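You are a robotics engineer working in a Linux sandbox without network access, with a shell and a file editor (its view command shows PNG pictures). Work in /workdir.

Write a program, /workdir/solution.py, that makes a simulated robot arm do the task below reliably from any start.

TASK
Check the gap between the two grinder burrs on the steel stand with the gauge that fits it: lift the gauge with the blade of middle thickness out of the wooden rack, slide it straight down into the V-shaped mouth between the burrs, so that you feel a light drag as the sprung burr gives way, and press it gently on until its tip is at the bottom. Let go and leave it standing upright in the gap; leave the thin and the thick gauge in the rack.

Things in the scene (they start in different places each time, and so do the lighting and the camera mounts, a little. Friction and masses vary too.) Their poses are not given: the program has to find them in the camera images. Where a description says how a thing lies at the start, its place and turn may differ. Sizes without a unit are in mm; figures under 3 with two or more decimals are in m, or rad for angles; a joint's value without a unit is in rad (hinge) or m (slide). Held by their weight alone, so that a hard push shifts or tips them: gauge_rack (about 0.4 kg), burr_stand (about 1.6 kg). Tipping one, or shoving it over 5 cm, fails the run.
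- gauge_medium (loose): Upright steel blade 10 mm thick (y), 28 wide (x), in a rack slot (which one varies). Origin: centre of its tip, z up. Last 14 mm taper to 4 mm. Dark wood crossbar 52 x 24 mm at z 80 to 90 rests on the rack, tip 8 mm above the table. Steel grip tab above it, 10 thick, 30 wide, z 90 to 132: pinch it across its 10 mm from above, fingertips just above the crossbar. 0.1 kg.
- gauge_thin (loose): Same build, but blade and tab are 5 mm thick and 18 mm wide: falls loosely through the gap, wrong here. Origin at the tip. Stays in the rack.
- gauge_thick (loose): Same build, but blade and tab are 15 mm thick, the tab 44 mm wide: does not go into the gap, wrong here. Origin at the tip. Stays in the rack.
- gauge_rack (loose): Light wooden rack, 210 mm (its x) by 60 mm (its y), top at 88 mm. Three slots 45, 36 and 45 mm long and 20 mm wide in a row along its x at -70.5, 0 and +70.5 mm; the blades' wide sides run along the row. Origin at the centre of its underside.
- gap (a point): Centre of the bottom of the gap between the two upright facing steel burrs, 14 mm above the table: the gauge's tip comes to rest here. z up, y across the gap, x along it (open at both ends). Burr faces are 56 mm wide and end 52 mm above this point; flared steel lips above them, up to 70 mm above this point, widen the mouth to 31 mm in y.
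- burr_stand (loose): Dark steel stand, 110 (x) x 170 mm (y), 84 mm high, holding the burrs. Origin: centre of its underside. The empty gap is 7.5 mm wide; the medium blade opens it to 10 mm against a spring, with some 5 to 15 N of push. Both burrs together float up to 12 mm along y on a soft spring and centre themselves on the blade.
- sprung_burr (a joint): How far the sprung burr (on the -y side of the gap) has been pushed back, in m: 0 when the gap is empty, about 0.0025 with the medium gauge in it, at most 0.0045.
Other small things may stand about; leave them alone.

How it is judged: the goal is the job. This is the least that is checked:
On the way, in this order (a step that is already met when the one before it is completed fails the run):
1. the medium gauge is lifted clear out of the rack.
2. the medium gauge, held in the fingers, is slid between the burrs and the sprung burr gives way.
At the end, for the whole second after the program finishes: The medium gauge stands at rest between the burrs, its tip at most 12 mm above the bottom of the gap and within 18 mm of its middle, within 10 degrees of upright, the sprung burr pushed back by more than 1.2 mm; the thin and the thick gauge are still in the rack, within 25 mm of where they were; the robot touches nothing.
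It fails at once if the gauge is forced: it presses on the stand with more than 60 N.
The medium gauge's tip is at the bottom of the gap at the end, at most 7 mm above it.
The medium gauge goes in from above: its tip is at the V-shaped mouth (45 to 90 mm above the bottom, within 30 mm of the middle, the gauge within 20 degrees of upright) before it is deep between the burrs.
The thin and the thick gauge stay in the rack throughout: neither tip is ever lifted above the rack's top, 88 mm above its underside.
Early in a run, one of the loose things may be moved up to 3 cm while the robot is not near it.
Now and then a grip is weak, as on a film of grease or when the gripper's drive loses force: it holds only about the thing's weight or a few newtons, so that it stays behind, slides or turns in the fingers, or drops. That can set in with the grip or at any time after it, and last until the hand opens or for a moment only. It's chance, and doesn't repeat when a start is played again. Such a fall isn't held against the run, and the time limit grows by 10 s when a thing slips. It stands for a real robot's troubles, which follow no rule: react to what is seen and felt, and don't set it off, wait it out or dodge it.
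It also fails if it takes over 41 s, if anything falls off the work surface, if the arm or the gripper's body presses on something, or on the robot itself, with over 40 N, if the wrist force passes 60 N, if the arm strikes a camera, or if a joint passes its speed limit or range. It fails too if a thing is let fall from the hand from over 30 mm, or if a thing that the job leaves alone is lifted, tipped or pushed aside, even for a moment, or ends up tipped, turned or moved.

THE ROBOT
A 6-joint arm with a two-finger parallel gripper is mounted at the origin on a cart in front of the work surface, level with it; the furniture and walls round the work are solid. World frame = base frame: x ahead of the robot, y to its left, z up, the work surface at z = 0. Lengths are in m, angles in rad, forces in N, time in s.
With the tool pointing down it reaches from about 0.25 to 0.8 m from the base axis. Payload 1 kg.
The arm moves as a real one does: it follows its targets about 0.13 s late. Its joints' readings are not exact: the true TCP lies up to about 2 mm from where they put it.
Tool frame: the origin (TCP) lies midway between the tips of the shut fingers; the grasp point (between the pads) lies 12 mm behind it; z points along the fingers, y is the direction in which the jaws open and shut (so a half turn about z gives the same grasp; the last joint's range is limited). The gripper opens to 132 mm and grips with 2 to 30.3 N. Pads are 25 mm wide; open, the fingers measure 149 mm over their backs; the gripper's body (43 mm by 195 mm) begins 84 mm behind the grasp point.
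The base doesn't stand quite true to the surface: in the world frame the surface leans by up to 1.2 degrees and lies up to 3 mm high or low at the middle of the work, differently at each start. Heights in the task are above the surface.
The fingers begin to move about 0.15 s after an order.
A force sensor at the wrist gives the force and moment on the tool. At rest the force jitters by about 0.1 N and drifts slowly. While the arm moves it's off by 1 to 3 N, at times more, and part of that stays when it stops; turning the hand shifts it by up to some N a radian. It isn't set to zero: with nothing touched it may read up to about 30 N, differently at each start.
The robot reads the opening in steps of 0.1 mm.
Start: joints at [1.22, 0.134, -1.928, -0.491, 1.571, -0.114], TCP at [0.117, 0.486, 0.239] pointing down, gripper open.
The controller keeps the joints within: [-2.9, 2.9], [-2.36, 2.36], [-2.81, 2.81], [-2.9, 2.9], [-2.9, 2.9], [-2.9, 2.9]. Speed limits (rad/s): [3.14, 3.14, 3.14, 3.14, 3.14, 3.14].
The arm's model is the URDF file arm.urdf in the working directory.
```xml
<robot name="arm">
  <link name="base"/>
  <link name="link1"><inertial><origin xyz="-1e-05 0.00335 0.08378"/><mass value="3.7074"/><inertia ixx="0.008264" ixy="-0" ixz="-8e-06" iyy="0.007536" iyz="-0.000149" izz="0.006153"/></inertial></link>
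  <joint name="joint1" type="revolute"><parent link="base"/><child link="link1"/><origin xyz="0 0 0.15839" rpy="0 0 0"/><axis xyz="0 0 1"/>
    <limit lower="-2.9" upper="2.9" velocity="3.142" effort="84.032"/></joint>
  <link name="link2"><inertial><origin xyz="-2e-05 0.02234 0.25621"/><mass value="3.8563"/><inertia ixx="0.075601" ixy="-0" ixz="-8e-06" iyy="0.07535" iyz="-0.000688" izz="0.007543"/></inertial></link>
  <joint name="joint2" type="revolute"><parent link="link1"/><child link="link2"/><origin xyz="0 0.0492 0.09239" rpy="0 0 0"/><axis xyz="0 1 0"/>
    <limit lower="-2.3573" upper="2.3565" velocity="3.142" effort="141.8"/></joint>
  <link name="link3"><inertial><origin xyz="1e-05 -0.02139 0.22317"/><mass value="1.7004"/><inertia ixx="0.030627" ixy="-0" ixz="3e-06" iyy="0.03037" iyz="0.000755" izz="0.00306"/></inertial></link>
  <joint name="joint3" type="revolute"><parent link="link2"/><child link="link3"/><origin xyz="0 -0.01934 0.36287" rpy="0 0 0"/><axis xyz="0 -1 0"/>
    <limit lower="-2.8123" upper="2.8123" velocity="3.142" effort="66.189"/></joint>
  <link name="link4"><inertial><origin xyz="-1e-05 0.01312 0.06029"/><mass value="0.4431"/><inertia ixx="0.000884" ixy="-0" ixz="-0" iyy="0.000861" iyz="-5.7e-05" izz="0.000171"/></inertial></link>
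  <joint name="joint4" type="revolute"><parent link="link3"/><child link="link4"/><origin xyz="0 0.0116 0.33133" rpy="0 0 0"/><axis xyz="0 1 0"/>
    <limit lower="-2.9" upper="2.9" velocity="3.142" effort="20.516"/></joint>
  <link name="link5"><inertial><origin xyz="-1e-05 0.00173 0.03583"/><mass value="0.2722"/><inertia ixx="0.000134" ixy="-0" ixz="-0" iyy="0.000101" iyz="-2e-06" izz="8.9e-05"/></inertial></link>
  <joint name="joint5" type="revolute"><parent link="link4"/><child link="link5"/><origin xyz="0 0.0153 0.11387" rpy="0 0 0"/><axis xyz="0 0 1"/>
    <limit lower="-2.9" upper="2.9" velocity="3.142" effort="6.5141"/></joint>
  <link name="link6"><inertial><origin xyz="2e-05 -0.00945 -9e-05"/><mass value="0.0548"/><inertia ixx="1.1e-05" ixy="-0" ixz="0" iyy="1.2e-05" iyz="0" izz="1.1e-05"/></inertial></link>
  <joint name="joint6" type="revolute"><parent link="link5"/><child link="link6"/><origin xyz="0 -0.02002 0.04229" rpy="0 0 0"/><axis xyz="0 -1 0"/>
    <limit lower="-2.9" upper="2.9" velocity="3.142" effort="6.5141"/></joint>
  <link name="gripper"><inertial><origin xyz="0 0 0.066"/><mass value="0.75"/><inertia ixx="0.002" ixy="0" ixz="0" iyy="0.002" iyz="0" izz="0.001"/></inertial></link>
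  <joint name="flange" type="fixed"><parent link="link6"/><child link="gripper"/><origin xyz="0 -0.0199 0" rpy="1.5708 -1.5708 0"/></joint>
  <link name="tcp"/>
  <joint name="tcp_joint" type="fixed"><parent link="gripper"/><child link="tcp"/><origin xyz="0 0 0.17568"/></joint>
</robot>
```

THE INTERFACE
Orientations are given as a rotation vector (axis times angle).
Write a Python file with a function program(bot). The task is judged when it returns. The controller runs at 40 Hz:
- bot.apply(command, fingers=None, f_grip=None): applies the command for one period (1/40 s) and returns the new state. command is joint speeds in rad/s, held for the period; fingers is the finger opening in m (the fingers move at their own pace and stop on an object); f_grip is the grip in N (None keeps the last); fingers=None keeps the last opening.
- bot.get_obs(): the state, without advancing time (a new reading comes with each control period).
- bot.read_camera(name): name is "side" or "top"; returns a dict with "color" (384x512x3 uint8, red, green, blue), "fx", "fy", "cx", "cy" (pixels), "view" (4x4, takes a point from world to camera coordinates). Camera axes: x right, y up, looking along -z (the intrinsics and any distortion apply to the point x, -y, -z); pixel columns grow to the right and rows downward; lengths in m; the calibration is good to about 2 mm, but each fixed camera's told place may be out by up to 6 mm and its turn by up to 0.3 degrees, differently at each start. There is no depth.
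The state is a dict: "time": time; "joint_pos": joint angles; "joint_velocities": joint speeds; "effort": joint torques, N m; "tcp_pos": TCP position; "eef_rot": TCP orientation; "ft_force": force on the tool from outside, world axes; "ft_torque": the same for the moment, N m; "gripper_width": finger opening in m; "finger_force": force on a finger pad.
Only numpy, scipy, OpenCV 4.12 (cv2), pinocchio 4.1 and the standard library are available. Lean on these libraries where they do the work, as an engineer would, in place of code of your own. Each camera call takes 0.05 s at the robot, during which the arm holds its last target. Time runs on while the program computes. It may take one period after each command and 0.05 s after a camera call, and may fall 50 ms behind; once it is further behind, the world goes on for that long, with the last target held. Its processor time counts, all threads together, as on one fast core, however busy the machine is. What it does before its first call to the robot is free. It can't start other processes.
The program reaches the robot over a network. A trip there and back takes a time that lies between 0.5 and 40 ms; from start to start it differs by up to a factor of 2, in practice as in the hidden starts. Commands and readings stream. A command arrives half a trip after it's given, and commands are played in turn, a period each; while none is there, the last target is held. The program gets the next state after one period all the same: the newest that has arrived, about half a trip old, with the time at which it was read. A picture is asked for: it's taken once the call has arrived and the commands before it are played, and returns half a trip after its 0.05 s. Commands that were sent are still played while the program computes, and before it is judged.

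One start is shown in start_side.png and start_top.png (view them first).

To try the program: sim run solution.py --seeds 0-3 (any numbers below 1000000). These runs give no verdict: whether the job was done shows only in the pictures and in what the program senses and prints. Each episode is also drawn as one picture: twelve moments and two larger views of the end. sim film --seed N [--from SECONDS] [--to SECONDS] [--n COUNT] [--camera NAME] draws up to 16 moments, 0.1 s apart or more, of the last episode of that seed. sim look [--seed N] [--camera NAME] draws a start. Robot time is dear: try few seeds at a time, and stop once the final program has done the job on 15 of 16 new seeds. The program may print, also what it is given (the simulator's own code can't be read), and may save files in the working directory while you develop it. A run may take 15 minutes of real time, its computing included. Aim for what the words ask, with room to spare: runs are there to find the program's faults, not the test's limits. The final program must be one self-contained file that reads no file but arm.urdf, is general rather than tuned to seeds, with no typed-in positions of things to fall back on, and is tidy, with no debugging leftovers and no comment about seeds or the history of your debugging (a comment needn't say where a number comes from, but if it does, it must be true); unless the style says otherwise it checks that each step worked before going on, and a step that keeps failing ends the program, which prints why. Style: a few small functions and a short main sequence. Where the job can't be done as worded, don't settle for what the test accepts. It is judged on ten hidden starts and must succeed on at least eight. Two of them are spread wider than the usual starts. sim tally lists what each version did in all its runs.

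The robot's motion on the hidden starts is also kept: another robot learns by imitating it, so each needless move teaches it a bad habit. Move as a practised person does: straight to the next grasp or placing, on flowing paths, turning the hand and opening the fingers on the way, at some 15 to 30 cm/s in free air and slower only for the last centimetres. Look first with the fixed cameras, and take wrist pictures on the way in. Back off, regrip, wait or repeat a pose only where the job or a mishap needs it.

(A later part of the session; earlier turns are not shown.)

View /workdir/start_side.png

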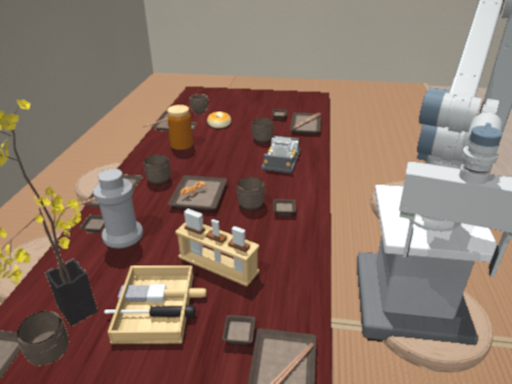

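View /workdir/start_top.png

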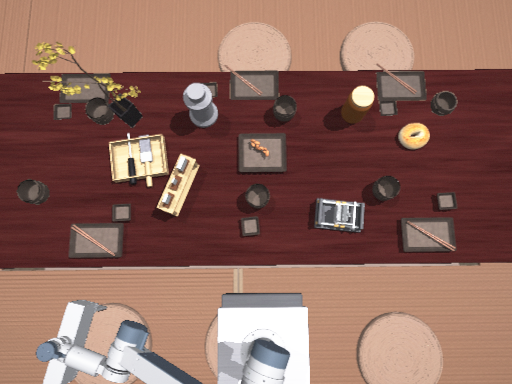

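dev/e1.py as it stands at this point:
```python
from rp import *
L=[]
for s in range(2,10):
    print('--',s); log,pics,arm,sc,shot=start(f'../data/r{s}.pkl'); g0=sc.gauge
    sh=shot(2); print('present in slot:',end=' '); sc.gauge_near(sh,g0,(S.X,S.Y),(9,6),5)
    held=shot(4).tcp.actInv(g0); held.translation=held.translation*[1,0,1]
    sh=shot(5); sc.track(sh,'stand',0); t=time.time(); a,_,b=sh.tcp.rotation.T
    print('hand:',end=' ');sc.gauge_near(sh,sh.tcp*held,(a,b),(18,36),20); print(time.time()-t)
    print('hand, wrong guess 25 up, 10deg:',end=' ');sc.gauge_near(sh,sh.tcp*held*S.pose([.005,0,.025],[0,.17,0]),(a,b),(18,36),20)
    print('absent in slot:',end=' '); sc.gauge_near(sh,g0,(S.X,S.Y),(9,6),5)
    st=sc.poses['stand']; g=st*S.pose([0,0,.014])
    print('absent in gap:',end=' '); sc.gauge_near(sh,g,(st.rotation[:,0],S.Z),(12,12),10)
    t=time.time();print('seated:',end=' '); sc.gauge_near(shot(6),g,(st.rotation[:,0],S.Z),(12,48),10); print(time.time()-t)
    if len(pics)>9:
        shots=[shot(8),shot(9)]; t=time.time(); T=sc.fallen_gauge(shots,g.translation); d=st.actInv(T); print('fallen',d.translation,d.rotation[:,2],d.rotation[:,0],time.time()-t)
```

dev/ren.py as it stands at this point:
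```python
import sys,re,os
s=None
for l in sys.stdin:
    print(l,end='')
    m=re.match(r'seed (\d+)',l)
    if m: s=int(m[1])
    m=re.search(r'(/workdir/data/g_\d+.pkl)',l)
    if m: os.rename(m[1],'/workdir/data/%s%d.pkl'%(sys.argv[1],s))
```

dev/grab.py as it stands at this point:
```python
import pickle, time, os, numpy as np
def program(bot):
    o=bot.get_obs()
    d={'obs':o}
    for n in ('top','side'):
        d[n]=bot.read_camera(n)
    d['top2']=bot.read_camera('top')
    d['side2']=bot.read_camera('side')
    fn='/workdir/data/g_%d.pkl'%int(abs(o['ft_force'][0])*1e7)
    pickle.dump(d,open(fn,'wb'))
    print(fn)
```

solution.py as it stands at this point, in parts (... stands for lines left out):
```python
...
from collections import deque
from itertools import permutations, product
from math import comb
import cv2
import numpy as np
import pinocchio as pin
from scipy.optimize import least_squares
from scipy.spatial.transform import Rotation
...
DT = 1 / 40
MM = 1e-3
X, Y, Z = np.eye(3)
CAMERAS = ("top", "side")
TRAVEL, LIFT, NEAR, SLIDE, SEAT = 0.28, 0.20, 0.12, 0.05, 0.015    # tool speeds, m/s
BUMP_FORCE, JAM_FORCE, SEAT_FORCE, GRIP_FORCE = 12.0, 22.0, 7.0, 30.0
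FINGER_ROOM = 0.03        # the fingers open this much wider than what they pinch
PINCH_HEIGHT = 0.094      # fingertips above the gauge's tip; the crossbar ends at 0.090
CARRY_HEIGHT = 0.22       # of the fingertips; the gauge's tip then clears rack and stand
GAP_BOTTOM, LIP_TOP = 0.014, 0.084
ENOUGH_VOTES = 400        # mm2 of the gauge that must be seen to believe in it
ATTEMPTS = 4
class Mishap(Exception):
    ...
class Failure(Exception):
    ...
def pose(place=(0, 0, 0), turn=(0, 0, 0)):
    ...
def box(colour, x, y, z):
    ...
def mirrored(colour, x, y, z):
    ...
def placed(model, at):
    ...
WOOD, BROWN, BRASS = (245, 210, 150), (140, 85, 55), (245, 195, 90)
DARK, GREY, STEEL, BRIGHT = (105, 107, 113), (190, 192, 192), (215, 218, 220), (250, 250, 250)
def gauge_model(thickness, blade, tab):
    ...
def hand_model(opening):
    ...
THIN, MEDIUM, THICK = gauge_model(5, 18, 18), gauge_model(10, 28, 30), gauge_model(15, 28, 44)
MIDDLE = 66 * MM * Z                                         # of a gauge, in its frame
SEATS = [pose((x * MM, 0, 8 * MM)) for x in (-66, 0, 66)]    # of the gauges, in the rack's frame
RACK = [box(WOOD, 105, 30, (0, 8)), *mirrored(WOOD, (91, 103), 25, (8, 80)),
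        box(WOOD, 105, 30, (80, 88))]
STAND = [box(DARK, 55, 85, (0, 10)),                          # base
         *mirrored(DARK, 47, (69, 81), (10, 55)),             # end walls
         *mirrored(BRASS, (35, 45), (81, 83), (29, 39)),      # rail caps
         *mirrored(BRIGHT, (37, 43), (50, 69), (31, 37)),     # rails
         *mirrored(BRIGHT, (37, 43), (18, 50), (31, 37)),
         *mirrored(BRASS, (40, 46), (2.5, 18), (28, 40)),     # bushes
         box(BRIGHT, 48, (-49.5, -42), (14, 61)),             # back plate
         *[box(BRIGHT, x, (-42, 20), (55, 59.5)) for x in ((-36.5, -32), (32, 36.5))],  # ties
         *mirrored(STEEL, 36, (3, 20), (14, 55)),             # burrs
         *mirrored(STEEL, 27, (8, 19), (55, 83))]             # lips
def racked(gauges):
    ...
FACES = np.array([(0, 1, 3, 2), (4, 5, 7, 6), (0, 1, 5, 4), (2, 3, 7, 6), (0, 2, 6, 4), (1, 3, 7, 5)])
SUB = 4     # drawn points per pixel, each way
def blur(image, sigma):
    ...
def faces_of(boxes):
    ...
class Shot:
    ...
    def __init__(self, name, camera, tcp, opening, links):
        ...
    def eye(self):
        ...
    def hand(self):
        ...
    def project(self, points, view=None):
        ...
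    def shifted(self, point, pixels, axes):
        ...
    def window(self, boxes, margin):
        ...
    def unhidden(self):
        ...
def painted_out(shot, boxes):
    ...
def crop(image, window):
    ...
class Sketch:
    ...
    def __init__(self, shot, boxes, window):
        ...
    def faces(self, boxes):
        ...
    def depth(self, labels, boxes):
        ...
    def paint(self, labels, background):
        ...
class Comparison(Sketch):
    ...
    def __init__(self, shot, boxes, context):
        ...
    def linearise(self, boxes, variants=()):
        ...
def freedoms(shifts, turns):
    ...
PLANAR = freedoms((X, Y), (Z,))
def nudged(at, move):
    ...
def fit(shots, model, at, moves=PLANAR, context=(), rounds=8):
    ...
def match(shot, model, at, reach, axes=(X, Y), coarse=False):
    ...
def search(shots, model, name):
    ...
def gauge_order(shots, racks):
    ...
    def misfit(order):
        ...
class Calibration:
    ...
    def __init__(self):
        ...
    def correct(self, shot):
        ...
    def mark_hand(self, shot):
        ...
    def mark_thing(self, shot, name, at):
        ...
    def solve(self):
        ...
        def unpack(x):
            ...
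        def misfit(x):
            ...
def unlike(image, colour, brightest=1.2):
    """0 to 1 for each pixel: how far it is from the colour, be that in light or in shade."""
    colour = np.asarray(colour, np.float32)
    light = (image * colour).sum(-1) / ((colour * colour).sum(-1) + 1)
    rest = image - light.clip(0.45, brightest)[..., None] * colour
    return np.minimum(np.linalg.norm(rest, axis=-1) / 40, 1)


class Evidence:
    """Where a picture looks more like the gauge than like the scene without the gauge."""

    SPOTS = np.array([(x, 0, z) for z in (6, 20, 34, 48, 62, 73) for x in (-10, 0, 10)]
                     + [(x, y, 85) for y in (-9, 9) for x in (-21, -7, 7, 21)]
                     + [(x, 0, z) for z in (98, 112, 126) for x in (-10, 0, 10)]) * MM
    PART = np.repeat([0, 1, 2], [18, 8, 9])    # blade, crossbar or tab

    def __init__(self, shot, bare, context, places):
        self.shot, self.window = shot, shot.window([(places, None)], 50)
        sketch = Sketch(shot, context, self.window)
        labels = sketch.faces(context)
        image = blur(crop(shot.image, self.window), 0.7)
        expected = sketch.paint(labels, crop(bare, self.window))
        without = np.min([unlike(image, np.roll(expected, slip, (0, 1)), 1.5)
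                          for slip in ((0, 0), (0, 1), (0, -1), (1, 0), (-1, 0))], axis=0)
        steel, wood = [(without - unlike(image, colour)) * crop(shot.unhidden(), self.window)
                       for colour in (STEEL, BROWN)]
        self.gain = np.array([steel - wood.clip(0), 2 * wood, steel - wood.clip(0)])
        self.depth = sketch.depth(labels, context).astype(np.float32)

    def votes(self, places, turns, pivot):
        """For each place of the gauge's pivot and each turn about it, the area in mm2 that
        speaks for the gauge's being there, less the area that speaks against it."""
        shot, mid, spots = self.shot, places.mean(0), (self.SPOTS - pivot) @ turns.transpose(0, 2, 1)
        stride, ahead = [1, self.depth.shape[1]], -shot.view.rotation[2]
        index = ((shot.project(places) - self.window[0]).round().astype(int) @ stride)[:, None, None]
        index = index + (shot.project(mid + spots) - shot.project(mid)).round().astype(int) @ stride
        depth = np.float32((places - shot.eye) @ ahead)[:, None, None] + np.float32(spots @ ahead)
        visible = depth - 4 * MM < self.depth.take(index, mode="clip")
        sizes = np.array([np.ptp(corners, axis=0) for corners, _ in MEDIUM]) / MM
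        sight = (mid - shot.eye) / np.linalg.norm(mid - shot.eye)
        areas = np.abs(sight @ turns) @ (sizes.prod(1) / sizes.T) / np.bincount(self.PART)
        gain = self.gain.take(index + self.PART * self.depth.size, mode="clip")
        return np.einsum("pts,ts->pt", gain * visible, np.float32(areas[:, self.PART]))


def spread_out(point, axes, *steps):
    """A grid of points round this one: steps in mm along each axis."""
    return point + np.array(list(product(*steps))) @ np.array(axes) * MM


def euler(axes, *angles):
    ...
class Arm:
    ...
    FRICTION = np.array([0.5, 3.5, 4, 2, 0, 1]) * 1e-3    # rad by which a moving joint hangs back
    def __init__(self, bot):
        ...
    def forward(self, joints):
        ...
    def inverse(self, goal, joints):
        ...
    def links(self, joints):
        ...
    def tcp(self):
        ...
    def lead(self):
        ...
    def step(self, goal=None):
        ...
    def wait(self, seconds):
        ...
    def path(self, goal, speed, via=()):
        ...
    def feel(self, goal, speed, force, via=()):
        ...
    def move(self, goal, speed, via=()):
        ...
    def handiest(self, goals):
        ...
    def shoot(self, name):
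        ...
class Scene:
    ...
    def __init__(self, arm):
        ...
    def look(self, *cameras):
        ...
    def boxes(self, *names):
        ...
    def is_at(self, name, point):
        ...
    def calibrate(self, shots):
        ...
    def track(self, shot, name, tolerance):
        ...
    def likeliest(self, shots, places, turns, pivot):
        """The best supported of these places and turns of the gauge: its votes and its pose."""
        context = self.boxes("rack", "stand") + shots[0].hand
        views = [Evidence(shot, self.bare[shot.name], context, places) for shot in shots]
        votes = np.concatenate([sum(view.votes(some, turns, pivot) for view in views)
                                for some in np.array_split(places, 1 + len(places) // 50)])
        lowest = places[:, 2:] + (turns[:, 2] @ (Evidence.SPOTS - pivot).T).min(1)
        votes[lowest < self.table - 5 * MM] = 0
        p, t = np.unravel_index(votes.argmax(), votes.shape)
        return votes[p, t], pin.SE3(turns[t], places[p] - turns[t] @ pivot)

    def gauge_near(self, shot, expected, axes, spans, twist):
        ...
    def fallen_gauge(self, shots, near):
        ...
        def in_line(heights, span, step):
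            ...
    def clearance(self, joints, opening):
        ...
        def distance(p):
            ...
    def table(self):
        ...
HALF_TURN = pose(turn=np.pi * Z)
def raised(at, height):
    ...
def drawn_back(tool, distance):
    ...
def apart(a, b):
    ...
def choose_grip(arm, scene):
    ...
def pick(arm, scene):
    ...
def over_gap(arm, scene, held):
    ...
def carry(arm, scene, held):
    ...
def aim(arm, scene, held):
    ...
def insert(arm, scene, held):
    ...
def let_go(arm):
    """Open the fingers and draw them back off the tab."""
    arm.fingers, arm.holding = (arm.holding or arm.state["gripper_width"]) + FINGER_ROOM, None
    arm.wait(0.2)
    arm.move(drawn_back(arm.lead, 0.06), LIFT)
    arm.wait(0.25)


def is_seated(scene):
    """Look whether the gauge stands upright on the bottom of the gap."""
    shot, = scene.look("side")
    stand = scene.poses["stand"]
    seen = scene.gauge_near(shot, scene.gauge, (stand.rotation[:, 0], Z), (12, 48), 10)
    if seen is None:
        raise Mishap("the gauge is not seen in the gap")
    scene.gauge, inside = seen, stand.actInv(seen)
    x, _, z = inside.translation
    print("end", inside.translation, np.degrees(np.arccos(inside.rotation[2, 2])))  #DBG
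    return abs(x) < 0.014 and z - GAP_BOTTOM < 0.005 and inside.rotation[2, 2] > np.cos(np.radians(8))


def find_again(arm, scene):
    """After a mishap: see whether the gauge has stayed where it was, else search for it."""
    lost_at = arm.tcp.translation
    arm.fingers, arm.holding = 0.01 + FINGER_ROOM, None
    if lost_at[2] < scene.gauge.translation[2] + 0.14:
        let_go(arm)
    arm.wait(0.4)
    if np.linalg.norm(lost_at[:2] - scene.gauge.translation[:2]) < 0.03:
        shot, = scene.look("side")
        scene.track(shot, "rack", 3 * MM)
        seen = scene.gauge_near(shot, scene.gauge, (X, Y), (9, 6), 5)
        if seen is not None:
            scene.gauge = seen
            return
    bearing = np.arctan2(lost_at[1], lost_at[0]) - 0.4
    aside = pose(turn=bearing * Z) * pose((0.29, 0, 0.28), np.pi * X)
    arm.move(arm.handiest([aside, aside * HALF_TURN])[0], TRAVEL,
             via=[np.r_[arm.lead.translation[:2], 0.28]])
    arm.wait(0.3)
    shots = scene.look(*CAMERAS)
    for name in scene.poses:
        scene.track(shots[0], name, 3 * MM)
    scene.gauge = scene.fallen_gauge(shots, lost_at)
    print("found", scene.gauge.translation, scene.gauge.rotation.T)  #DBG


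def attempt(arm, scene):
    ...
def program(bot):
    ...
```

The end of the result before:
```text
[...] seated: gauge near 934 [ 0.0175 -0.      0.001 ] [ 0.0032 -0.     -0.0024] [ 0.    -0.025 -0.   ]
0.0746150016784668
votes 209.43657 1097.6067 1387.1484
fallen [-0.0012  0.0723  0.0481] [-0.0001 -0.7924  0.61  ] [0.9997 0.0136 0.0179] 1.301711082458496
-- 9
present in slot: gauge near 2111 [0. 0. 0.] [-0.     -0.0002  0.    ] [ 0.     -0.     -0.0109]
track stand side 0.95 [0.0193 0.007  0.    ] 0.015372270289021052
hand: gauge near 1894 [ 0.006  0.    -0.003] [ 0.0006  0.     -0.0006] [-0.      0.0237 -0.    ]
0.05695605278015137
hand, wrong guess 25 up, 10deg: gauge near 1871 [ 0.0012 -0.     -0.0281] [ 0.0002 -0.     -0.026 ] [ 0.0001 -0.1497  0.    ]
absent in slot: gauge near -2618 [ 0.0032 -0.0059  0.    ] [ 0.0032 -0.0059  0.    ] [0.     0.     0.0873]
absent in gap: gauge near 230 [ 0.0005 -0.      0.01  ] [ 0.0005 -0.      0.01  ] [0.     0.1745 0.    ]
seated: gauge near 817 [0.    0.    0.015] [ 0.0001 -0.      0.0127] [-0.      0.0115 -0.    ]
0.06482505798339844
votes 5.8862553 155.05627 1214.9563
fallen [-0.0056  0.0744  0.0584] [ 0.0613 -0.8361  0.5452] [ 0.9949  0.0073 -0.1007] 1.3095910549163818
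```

```bash
cd /workdir; python - <<'E'
s=open('solution.py').read()
a=s.index('class Evidence'); b=s.index('    def __init__(self, shot, bare')
s=s[:a]+'''def gauge_spots(sights):
    """Spots all over the side of the gauge that is seen from each of these directions (in its
    own frame): their places, the area in mm2 that each shows, and which of its boxes it is on."""
    bounds = np.array([corners[[0, 7]] for corners, _ in MEDIUM])
    spots, areas, parts = [], [], []
    for (part, (low, high)), axis in product(enumerate(bounds), range(3)):
        counts = np.ceil((high - low) / 0.014).astype(int)
        counts[axis] = 1
        cell = (high - low) / counts
        grid = low + (np.array(list(np.ndindex(*counts))) + 0.5) * cell
        spots.append(grid + (np.sign(sights) * np.eye(3)[axis] * (cell / 2 + MM / 10))[:, None])
        areas += [np.abs(sights[:, axis]) * np.delete(cell, axis).prod() / MM ** 2] * len(grid)
        parts += [part] * len(grid)
    spots = np.concatenate(spots, axis=1)
    crossings = (bounds - spots[:, :, None, None]) / (sights[:, None, None, None] + 1e-9)
    hidden = (crossings.min(3).max(3).clip(0) < crossings.max(3).min(3)).any(2)
    return spots, np.array(areas, np.float32).T * ~hidden, np.array(parts)


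class Evidence:
    """Where a picture looks more like the gauge than like the scene without the gauge."""

'''+s[b:]
a=s.index('        shot, mid, spots = self.shot'); b=s.index('def spread_out')
s=s[:a]+'''        shot, mid = self.shot, places.mean(0)
        spots, areas, parts = gauge_spots((shot.eye - mid) / np.linalg.norm(shot.eye - mid) @ turns)
        spots = (spots - pivot) @ turns.transpose(0, 2, 1)
        stride, ahead = [1, self.depth.shape[1]], -shot.view.rotation[2]
        offsets = (shot.project(mid + spots) - shot.project(mid)).round().astype(int) @ stride
        starts = (shot.project(places) - self.window[0]).round().astype(int) @ stride
        nearer, in_gain = np.float32(spots @ ahead - 4 * MM), offsets + parts * self.depth.size
        votes = []
        for start, depth in zip(starts, np.float32((places - shot.eye) @ ahead)):
            visible = depth + nearer < self.depth.take(start + offsets, mode="clip")
            votes.append((self.gain.take(start + in_gain, mode="clip") * areas * visible).sum(1))
        return np.array(votes)


'''+s[b:]
a=s.index('        views = [Evidence'); b=s.index('        votes[lowest')
s=s[:a]+'''        votes = sum(Evidence(shot, self.bare[shot.name], context, places).votes(places, turns, pivot)
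                    for shot in shots)
        corners = np.concatenate([c for c, _ in MEDIUM]) - pivot
        lowest = places[:, 2:] + (turns[:, 2] @ corners.T).min(1)
'''+s[b:]
s=s.replace("votes[lowest < self.table - 5 * MM] = 0","votes[lowest < self.table - 8 * MM] = 0")
open('solution.py','w').write(s)
E
cd dev; OMP_NUM_THREADS=1 python e1.py | grep -v track
```

```text
-- 2
present in slot: gauge near 1825 [ 0.0005 -0.003   0.    ] [-0.0001 -0.0007  0.    ] [0.    0.    0.015]
hand: gauge near 2143 [ 0.0088  0.     -0.0027] [ 0.0035  0.     -0.0027] [ 0.     -0.0316 -0.    ]
0.059992074966430664
hand, wrong guess 25 up, 10deg: gauge near 2115 [ 0.0013  0.     -0.0282] [ 0.0019  0.     -0.0278] [ 0.     -0.1818 -0.0001]
absent in slot: gauge near -2692 [-0.0089 -0.0016  0.    ] [-0.0089 -0.0016  0.    ] [ 0. -0.  0.]
absent in gap: gauge near -119 [0.0005 0.     0.01  ] [0.0005 0.     0.01  ] [0.     0.1745 0.    ]
seated: gauge near 531 [0.0088 0.     0.0003] [ 0.0052  0.     -0.0017] [-0.     -0.0405  0.    ]
0.05321311950683594
votes 4.9892287 1167.5713 1028.045
fallen [0.0009 0.0014 0.0109] [ 0.0197 -0.0281  0.9994] [ 0.9997  0.0166 -0.0192] 0.7737138271331787
-- 3
present in slot: gauge near 2290 [-0.0005 -0.006   0.    ] [ 0.0005 -0.0031  0.    ] [ 0.     -0.     -0.1563]
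hand: gauge near 1846 [0.003 0.    0.   ] [ 0.0021 -0.      0.0031] [ 0.     -0.0194 -0.    ]
0.06251382827758789
hand, wrong guess 25 up, 10deg: gauge near 1853 [ 0.0003  0.     -0.0222] [ 0.0007  0.     -0.0221] [ 0.    -0.189 -0.   ]
absent in slot: gauge near -2761 [-0.0005 -0.006   0.    ] [-0.0005 -0.006   0.    ] [0.     0.     0.0873]
absent in gap: gauge near -287 [0.0032 0.     0.0123] [0.0032 0.     0.0123] [-0.      0.0873  0.    ]
seated: gauge near 539 [ 0.003 -0.     0.003] [ 0.0005 -0.      0.0007] [0.     0.0148 0.    ]
0.062033653259277344
votes 56.512157 1268.5686 1095.9318
fallen [0.0003 0.0062 0.0156] [ 0.002  -0.0296  0.9996] [ 0.9999  0.0152 -0.0016] 0.7100982666015625
-- 4
present in slot: gauge near 1690 [ 0.0004 -0.003  -0.    ] [-0.0004 -0.0014 -0.    ] [ 0.     -0.     -0.0277]
hand: gauge near 1392 [ 0.     0.    -0.003] [ 0.0002  0.     -0.0008] [0.     0.0155 0.    ]
0.054985761642456055
hand, wrong guess 25 up, 10deg: gauge near 1473 [-0.0021  0.     -0.0257] [-0.0005  0.     -0.026 ] [ 0.     -0.1533 -0.0003]
absent in slot: gauge near -3038 [-0.0051 -0.0068 -0.    ] [-0.0051 -0.0068 -0.    ] [0.     0.     0.0873]
absent in gap: gauge near 257 [-0.0005  0.      0.013 ] [-0.0005  0.      0.013 ] [ 0.     -0.1745  0.    ]
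seated: gauge near 794 [0. 0. 0.] [0.0043 0.     0.0002] [ 0.     -0.0166 -0.    ]
0.061797380447387695
votes 319.43893 1442.704 1216.3087
fallen [-0.0031  0.0017  0.0135] [ 0.0337 -0.007   0.9994] [ 0.9993 -0.0157 -0.0338] 0.8373310565948486
-- 5
present in slot: gauge near 1930 [ 0.0012 -0.0028 -0.    ] [-0.0004 -0.0008 -0.    ] [ 0.    -0.    -0.032]
hand: gauge near 2088 [ 0.003  0.    -0.006] [ 0.0019  0.     -0.0017] [ 0.     -0.0047 -0.    ]
0.0830085277557373
hand, wrong guess 25 up, 10deg: gauge near 2099 [ 0.0018  0.     -0.0311] [ 0.0013  0.     -0.0269] [ 0.0002 -0.1745 -0.0002]
absent in slot: gauge near -2062 [-0.0055 -0.0023 -0.    ] [-0.0055 -0.0023 -0.    ] [0. 0. 0.]
absent in gap: gauge near 413 [-0.0145 -0.      0.013 ] [-0.0152 -0.      0.0117] [0.     0.1464 0.    ]
seated: gauge near 914 [0. 0. 0.] [ 0.0043  0.     -0.0012] [-0.     -0.0247  0.    ]
0.08304047584533691
votes 202.26762 1193.5162 944.1112
fallen [0.0003 0.0051 0.0134] [-0.0048 -0.0259  0.9997] [0.9997 0.0257 0.0055] 0.8046631813049316
-- 6
present in slot: gauge near 1863 [-0.0004 -0.003   0.    ] [ 0.0002 -0.0016  0.    ] [ 0.     -0.     -0.0288]
hand: gauge near 1997 [0.003 0.    0.   ] [-0.0005 -0.      0.0016] [-0.      0.0151  0.    ]
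0.059830665588378906
hand, wrong guess 25 up, 10deg: gauge near 1966 [-0.0021  0.     -0.0257] [-0.002   0.     -0.0239] [ 0.     -0.1543 -0.0001]
absent in slot: gauge near -2848 [-0.0098 -0.0046  0.    ] [-0.0098 -0.0046  0.    ] [ 0.     -0.     -0.0873]
absent in gap: gauge near -694 [-0.0005  0.      0.013 ] [-0.0005  0.      0.013 ] [-0.     -0.1745  0.    ]
seated: gauge near 636 [ 0.0148 -0.      0.0183] [0.0007 0.     0.0141] [0.     0.0226 0.    ]
0.06027936935424805
-- 7
present in slot: gauge near 2158 [ 0.  0. -0.] [-0.0015  0.0013 -0.    ] [ 0.     -0.     -0.1328]
hand: gauge near 361 [0.006 0.    0.   ] [0.006 0.    0.   ] [ 0. -0.  0.]
0.02442336082458496
hand, wrong guess 25 up, 10deg: gauge near 331 [ 0.0037  0.     -0.0247] [ 0.0037  0.     -0.0247] [ 0.0001 -0.1745 -0.0001]
absent in slot: gauge near -3133 [ 0.003  0.003 -0.   ] [ 0.003  0.003 -0.   ] [0.     0.     0.0873]
absent in gap: gauge near -143 [0.0005 0.     0.013 ] [0.0005 0.     0.013 ] [-0.      0.1745 -0.    ]
seated: gauge near 448 [-0.0088 -0.      0.0003] [-0.0022 -0.      0.0002] [-0.      0.0429 -0.    ]
0.06625723838806152
votes 129.60812 1509.0432 1465.7653
fallen [-0.0007  0.0042  0.0125] [ 0.0217 -0.0489  0.9986] [ 0.9997  0.0088 -0.0213] 0.6926980018615723
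-- 8
present in slot: gauge near 1317 [ 0.  0. -0.] [-0.0014  0.0005 -0.    ] [ 0.     -0.     -0.0569]
hand: gauge near 1152 [ 0.003  0.    -0.003] [ 0.0002  0.     -0.001 ] [-0.      0.0051  0.    ]
0.05904197692871094
hand, wrong guess 25 up, 10deg: gauge near 1330 [ 0.0003  0.     -0.0222] [-0.0004  0.     -0.0261] [ 0.     -0.1668 -0.0001]
absent in slot: gauge near -2805 [-0.0078 -0.0044 -0.    ] [-0.0078 -0.0044 -0.    ] [ 0.  0. -0.]
absent in gap: gauge near 167 [-0.0028  0.      0.0123] [-0.0028  0.      0.0123] [ 0.      0.0873 -0.    ]
seated: gauge near 966 [-0.0058  0.      0.0003] [ 0.      0.     -0.0022] [ 0.      0.0023 -0.    ]
0.047094106674194336
votes 446.63736 2232.1277 1569.2468
fallen [-0.0019  0.0056  0.0133] [ 0.0171 -0.0106  0.9998] [ 0.9997 -0.0187 -0.0173] 0.6283633708953857
-- 9
present in slot: gauge near 1646 [ 0.0001 -0.003   0.    ] [ 0.0002 -0.0007  0.    ] [0.     0.     0.0048]
hand: gauge near 1846 [-0.    -0.    -0.003] [ 0.0007  0.     -0.0006] [-0.      0.0211 -0.    ]
0.06320905685424805
hand, wrong guess 25 up, 10deg: gauge near 1970 [-0.0045 -0.     -0.0289] [-0.     -0.     -0.0259] [ 0.0001 -0.1447  0.    ]
absent in slot: gauge near -2225 [ 0.0032 -0.0059  0.    ] [ 0.0032 -0.0059  0.    ] [ 0.     -0.     -0.0873]
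absent in gap: gauge near 150 [ 0.0062 -0.      0.0093] [ 0.0062 -0.      0.0093] [0.     0.0873 0.    ]
seated: gauge near 884 [0.    0.    0.003] [-0.0003 -0.      0.0003] [-0.      0.0174 -0.    ]
0.0604705810546875
votes -22.884153 1335.9221 1112.1094
fallen [-0.0092 -0.0007  0.0149] [0.0882 0.0269 0.9957] [ 0.9937 -0.0718 -0.086 ] 0.7774953842163086
```

```bash
cd /workdir; python - <<'E'
s=open('solution.py').read()
s=s.replace("light.clip(0.45, brightest)","light.clip(0.38, brightest)")
s=s.replace("arm.move(drawn_back(arm.lead, 0.06), LIFT)","arm.move(drawn_back(arm.lead, 0.08), LIFT)")
s=s.replace("scene.gauge, (X, Y), (9, 6), 5)","scene.gauge, scene.gauge.rotation.T[::2], (9, 6), 5)")
s=s.replace('''    stand = scene.poses["stand"]
    seen = scene.gauge_near(shot, scene.gauge, (stand.rotation[:, 0], Z), (12, 48), 10)''','''    stand = scene.poses["stand"]
    seen = scene.gauge_near(shot, scene.gauge, stand.rotation.T[::2], (12, 48), 10)''')
open('solution.py','w').write(s)
E
cat > dev/drop.py <<'E'
import pickle, numpy as np, types, os
S=types.ModuleType('S'); exec(compile(open('/workdir/solution.py').read(),'solution.py','exec'),S.__dict__)
CFG=eval(open('/workdir/dev/cfg.txt').read())
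class Stop(BaseException): pass
class Rec:
    def __init__(s,b):
        s.b=b; s.log=[]; s.pics=[]; s.t0=None; s.o=b.get_obs(); s.done=False
        s.key=int(abs(s.o['ft_force'][0])*1e7); s.delay=np.random.default_rng(s.key).uniform(*CFG['delay']); print('delay',round(s.delay,2))
    def apply(s,c,fingers=None,f_grip=None):
        t=s.o['time']
        if s.t0 is None and s.o['finger_force']>5: s.t0=t
        if s.t0 is not None and 0<t-s.t0-s.delay<CFG['long']: fingers=CFG['open']
        s.o=o=s.b.apply(c,fingers=fingers,f_grip=f_grip); s.log.append((np.array(c),fingers,o)); return o
    def get_obs(s): return s.b.get_obs()
    def read_camera(s,n):
        a=s.b.get_obs(); c=s.b.read_camera(n); s.pics.append((n,c,a,s.b.get_obs())); return c
saved=[]
orig=S.Scene.fallen_gauge
def fg(self,shots,near):
    saved.append(dict(k=len(self.arm.bot.pics),near=near,poses={k:v.homogeneous for k,v in self.poses.items()}))
    T=orig(self,shots,near)
    if CFG['stop']: print('found',T.translation,T.rotation.T); raise Stop
    return T
S.Scene.fallen_gauge=fg
def program(bot):
    r=Rec(bot)
    try: S.program(r)
    except Stop: pass
    finally:
        fn='/workdir/data/g_%d.pkl'%r.key
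        r.log.append(saved)
        pickle.dump((r.log,r.pics),open(fn,'wb')); print(fn)
E
echo "dict(delay=(.5,2.5),long=.3,open=.012,stop=True)" > dev/cfg.txt
sim run dev/drop.py --seeds 10-19 | python dev/ren.py d | grep -v -e drawn -e printed -e pkl -e ' hand ' -e ' cal ' -e 'rack \[' -e 'stand \['
```

```text
seed 10: ran (8.27 s, 1.03 s of it while the program computed)
  peaks (forces smoothed over 0.04 s; joint_speed as a share of its limit): {'wrist_N': 1.89, 'joint_speed': 0.27}
    delay 0.59
    grip option 0.0 0.01 0.013999997473041634
    track rack side 0.75 [-0.0002  0.0005  0.    ] 0.01060408938309314
    grip 3.35 0.009855000000000001 29.93918538093567 [-0.0013  0.0003 -0.0001]
    track stand top 0.9 [ 0.0064 -0.02    0.    ] -0.00025254681095012376
    At 4.5 s the gauge slipped out of the fingers; looking for it again.
    track rack top 0.94 [-0.0002  0.0002  0.    ] -0.0014713032145818087
    track stand top 0.91 [-0.     -0.0001  0.    ] -0.0013125816267621955
    votes -1833.2078 -3479.583 1203.5695
    found [0.5534 0.3294 0.0129] [[ 0.9064  0.4223 -0.0125]
     [-0.4223  0.9065  0.0009]
     [ 0.0117  0.0044  0.9999]]
seed 11: ran (8.02 s, 0.93 s of it while the program computed)
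  peaks (forces smoothed over 0.04 s; joint_speed as a share of its limit): {'wrist_N': 2.4, 'joint_speed': 0.26}
    delay 0.82
    grip option 0.0 0.01 0.01400000006122104
    track rack side 0.81 [0.0009 0.0003 0.    ] -0.013631747857431884
    grip 3.5333 0.009855000000000001 29.8199862241745 [-0.0041  0.0019  0.0017]
    track stand top 0.92 [-0.0087  0.0253  0.    ] 0.0003880819719897044
    At 4.9 s the gauge slipped out of the fingers; looking for it again.
    track rack top 0.96 [-0.0006 -0.0004  0.    ] 0.0007696247616606557
    track stand top 0.82 [-0.0001 -0.0001  0.    ] 0.00045634492579778595
    votes 4586.635 -3337.3667 4180.7314
    found [0.5131 0.1555 0.0005] [[ 0.9079 -0.4191  0.    ]
     [ 0.0511  0.1106  0.9925]
     [-0.416  -0.9012  0.1219]]
seed 12: ran (9.65 s, 1.28 s of it while the program computed)
  peaks (forces smoothed over 0.04 s; joint_speed as a share of its limit): {'wrist_N': 1.98, 'joint_speed': 0.28}
    delay 2.41
    grip option 0.0 0.01 0.01399999625649323
    track rack side 0.72 [0.0002 0.     0.    ] -0.006104993973747368
    grip 3.2083 0.009855000000000001 29.86125022172928 [-0.0013  0.0013  0.0024]
    track stand top 0.9 [-0.0139  0.0093  0.    ] 4.8455315411569634e-05
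    track stand side 0.91 [ 0.0008 -0.0005  0.    ] 0.0006133017098098631
    gauge near 204 [ 0.003  0.    -0.03 ] [ 0.003  0.    -0.03 ] [ 0. -0.  0.]
    At 6.2 s the gauge slipped out of the fingers; looking for it again.
    track rack top 0.93 [ 0.0008 -0.      0.    ] 0.0016996797102833156
    track stand top 0.87 [0.     0.0001 0.    ] -0.0007024282549684176
    votes 441.51715 39.63492 423.20633
    found [ 0.4357 -0.1693  0.003 ] [[ 0.9967 -0.0812  0.    ]
     [ 0.0099  0.1215  0.9925]
     [-0.0806 -0.9893  0.1219]]
seed 13: ran (10.52 s, 1.07 s of it while the program computed)
  peaks (forces smoothed over 0.04 s; joint_speed as a share of its limit): {'wrist_N': 2.41, 'joint_speed': 0.3}
    delay 2.07
    grip option 0.0 0.01 0.013999995740129972
    track rack side 0.67 [-0.      0.0004  0.    ] 0.020281202945762578
    grip 3.6833 0.009855000000000001 29.98337745666504 [ 0.0003  0.0003 -0.0001]
    track stand top 0.91 [-0.0056 -0.0271  0.    ] -0.0018373200276508008
    At 6.3 s the gauge slipped out of the fingers; looking for it again.
    track rack top 0.9 [0.0001 0.0001 0.    ] 0.0006535670342174849
    track stand top 0.84 [-0.0001 -0.0001  0.    ] 0.0011962723418811418
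    votes 2748.64 -2183.4688 3648.5488
    found [ 0.667  -0.1552 -0.0049] [[ 0.9498 -0.3121  0.0225]
     [ 0.2401  0.7728  0.5875]
     [-0.2007 -0.5526  0.8089]]
seed 14: ran (8.83 s, 0.95 s of it while the program computed)
  peaks (forces smoothed over 0.04 s; joint_speed as a share of its limit): {'wrist_N': 2.54, 'joint_speed': 0.33}
    delay 1.47
    grip option 0.0 0.01 0.01400000119431953
    track rack side 0.69 [-0.0001  0.      0.    ] -0.015544631882555927
    grip 3.4083 0.009855000000000001 29.94858205318451 [-0.0013  0.0014  0.0027]
    track stand top 0.9 [ 0.0211 -0.0053  0.    ] 0.0013814010251551525
    At 5.4 s the gauge slipped out of the fingers; looking for it again.
    track rack top 0.97 [0.0002 0.0001 0.    ] 0.00011788334920903038
    track stand top 0.87 [-0.     -0.0001  0.    ] 0.001193838316413348
    votes 2564.7744 -3375.4678 3141.3032
    found [ 0.4956 -0.1063  0.0149] [[ 0.0363  0.152   0.9877]
     [-0.8523  0.5208 -0.0488]
     [-0.5218 -0.84    0.1484]]
seed 15: ran (8.57 s, 0.95 s of it while the program computed)
  peaks (forces smoothed over 0.04 s; joint_speed as a share of its limit): {'wrist_N': 2.17, 'joint_speed': 0.26}
    delay 0.96
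    grip option 0.0 0.01 0.013999999963948406
    track rack side 0.67 [0.0003 0.0001 0.    ] -0.007052232273402724
    grip 3.7 0.009855000000000001 29.92538094520569 [-0.0004  0.0007  0.0021]
    track stand top 0.89 [0.0195 0.0162 0.    ] 0.004647601451370324
    At 5.2 s the gauge slipped out of the fingers; looking for it again.
    track rack top 0.94 [-0.      0.0002  0.    ] 0.0016580338535582598
    track stand top 0.87 [ 0.0001 -0.0003  0.    ] 0.0008057773331820568
    votes 5947.1436 -3324.5818 5496.4297
    found [0.3873 0.1324 0.002 ] [[ 0.8431  0.5378  0.    ]
     [-0.0655  0.1027  0.9925]
     [ 0.5338 -0.8368  0.1219]]
seed 16: ran (10.07 s, 1.45 s of it while the program computed)
  peaks (forces smoothed over 0.04 s; joint_speed as a share of its limit): {'wrist_N': 2.07, 'joint_speed': 0.24}
    delay 1.98
    grip option 0.0 0.01 0.014000002689635457
    track rack side 0.73 [-0.      0.0003  0.    ] 0.007823474506310723
    grip 3.75 0.009855000000000001 29.97336208820343 [-0.0003 -0.0005  0.0021]
    track stand top 0.88 [-0.0072 -0.0172  0.    ] -0.001346571477170316
    track stand side 0.93 [ 0.0003 -0.0028  0.    ] 0.005955856322705793
    gauge near 1560 [ 0.     0.    -0.006] [ 0.0001  0.     -0.0005] [0.     0.0134 0.    ]
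    At 6.3 s the gauge slipped out of the fingers; looking for it again.
    track rack top 0.96 [0.0001 0.0001 0.    ] -0.00046122162908731056
    track stand top 0.8 [ 0.0001 -0.0002  0.    ] -0.002426151025306854
    votes 516.7201 2692.1545 2533.2358
    found [ 0.5006 -0.1923  0.0626] [[ 0.9855 -0.1695 -0.0076]
     [ 0.1662  0.9555  0.2438]
     [-0.034  -0.2415  0.9698]]
seed 17: ran (9.37 s, 0.92 s of it while the program computed)
  peaks (forces smoothed over 0.04 s; joint_speed as a share of its limit): {'wrist_N': 1.83, 'joint_speed': 0.27}
    delay 1.37
    grip option 0.0 0.01 0.013999997305075909
    track rack side 0.71 [-0.0001  0.001   0.    ] -0.00019294893987666776
    grip 3.7083 0.009855000000000001 29.99826192855835 [0.0007 0.0002 0.0011]
    track stand top 0.88 [ 0.0001 -0.0171  0.    ] 0.0052289833730152615
    At 5.6 s the gauge slipped out of the fingers; looking for it again.
    track rack top 0.95 [-0.0002  0.0004  0.    ] 0.0015070788233004378
    track stand top 0.88 [0.0001 0.     0.    ] 0.00040734263648004965
    votes 4292.909 -3076.0896 4291.1567
    found [ 0.5885 -0.0466  0.0053] [[ 0.8094 -0.5873  0.    ]
     [ 0.0716  0.0986  0.9925]
     [-0.5829 -0.8034  0.1219]]
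seed 18: ran (11.95 s, 1.21 s of it while the program computed)
  peaks (forces smoothed over 0.04 s; joint_speed as a share of its limit): {'wrist_N': 20.05, 'joint_speed': 0.24}
    delay 2.43
    grip option 0.0 0.01 0.013999999704747773
    track rack side 0.67 [0.0005 0.0004 0.    ] -0.01856285871510426
    grip 3.5333 0.009855000000000001 29.896581172943115 [-0.0007  0.002   0.0006]
    track stand top 0.93 [0.0031 0.0298 0.    ] -0.0015255231717804564
    track stand side 0.88 [-0.0006  0.0007  0.    ] -0.006500505540390118
    gauge near 2224 [ 0.003 -0.    -0.009] [ 0.0029 -0.     -0.0074] [ 0.     -0.0103  0.    ]
    stopped 7.3083 True 0.010971152409064933
    track rack side 0.81 [0.0001 0.0005 0.    ] -0.027055786259794205
    gauge near 192 [-0.003 -0.    -0.006] [-0.003 -0.    -0.006] [ 0. -0.  0.]
    track rack top 0.87 [-0.0001  0.0008  0.    ] 1.1788482944945805e-05
    track stand top 0.89 [0.0006 0.0025 0.    ] 0.00016200493519105837
    votes 87.92885 778.2777 625.8883
    found [ 0.4762 -0.0585  0.016 ] [[ 0.9661 -0.2578 -0.0103]
     [ 0.2578  0.9662 -0.0091]
     [ 0.0123  0.0061  0.9999]]
seed 19: ran (14.17 s, 0.75 s of it while the program computed)
  peaks (forces smoothed over 0.04 s; joint_speed as a share of its limit): {'wrist_N': 8.51, 'joint_speed': 0.26}
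    delay 1.83
    grip option 0.0 0.01 0.013999999222226209
    track rack side 0.67 [ 0.0006 -0.0001  0.    ] -0.023385679212686483
    grip 3.4417 0.009855000000000001 29.88592028617859 [-0.0004  0.002   0.0021]
    At 3.9 s the gauge slipped out of the fingers; looking for it again.
    track rack side 0.68 [0.0004 0.0001 0.    ] -0.025346475037108893
    gauge near 2053 [ 0.     0.    -0.003] [ 0.0005  0.     -0.0031] [-0.     -0.0163  0.    ]
    grip option 0.00026469552743297394 0.01 0.010727607494422586
    track rack side 0.68 [0.0004 0.     0.    ] -0.025699205363134175
    grip 6.7083 0.009855000000000001 29.854137897491455 [-0.0014  0.0003  0.0021]
    track stand top 0.9 [0.0188 0.0118 0.    ] 0.0007044765433356581
    track stand side 0.96 [ 0.     -0.0009  0.    ] -0.01129036675611149
    gauge near 1695 [-0.0028  0.     -0.0027] [-0.0001  0.      0.0014] [0.     0.0514 0.    ]
    stopped 11.9167 True -0.005490696745255361
    gauge near 790 [-0.0205 -0.      0.001 ] [-0.0091 -0.     -0.0011] [ 0.      0.0851 -0.    ]
    end [-0.0091 -0.      0.0129] 4.8782904010953505
    Done: the medium gauge stands on the bottom of the gap.
10 run
```

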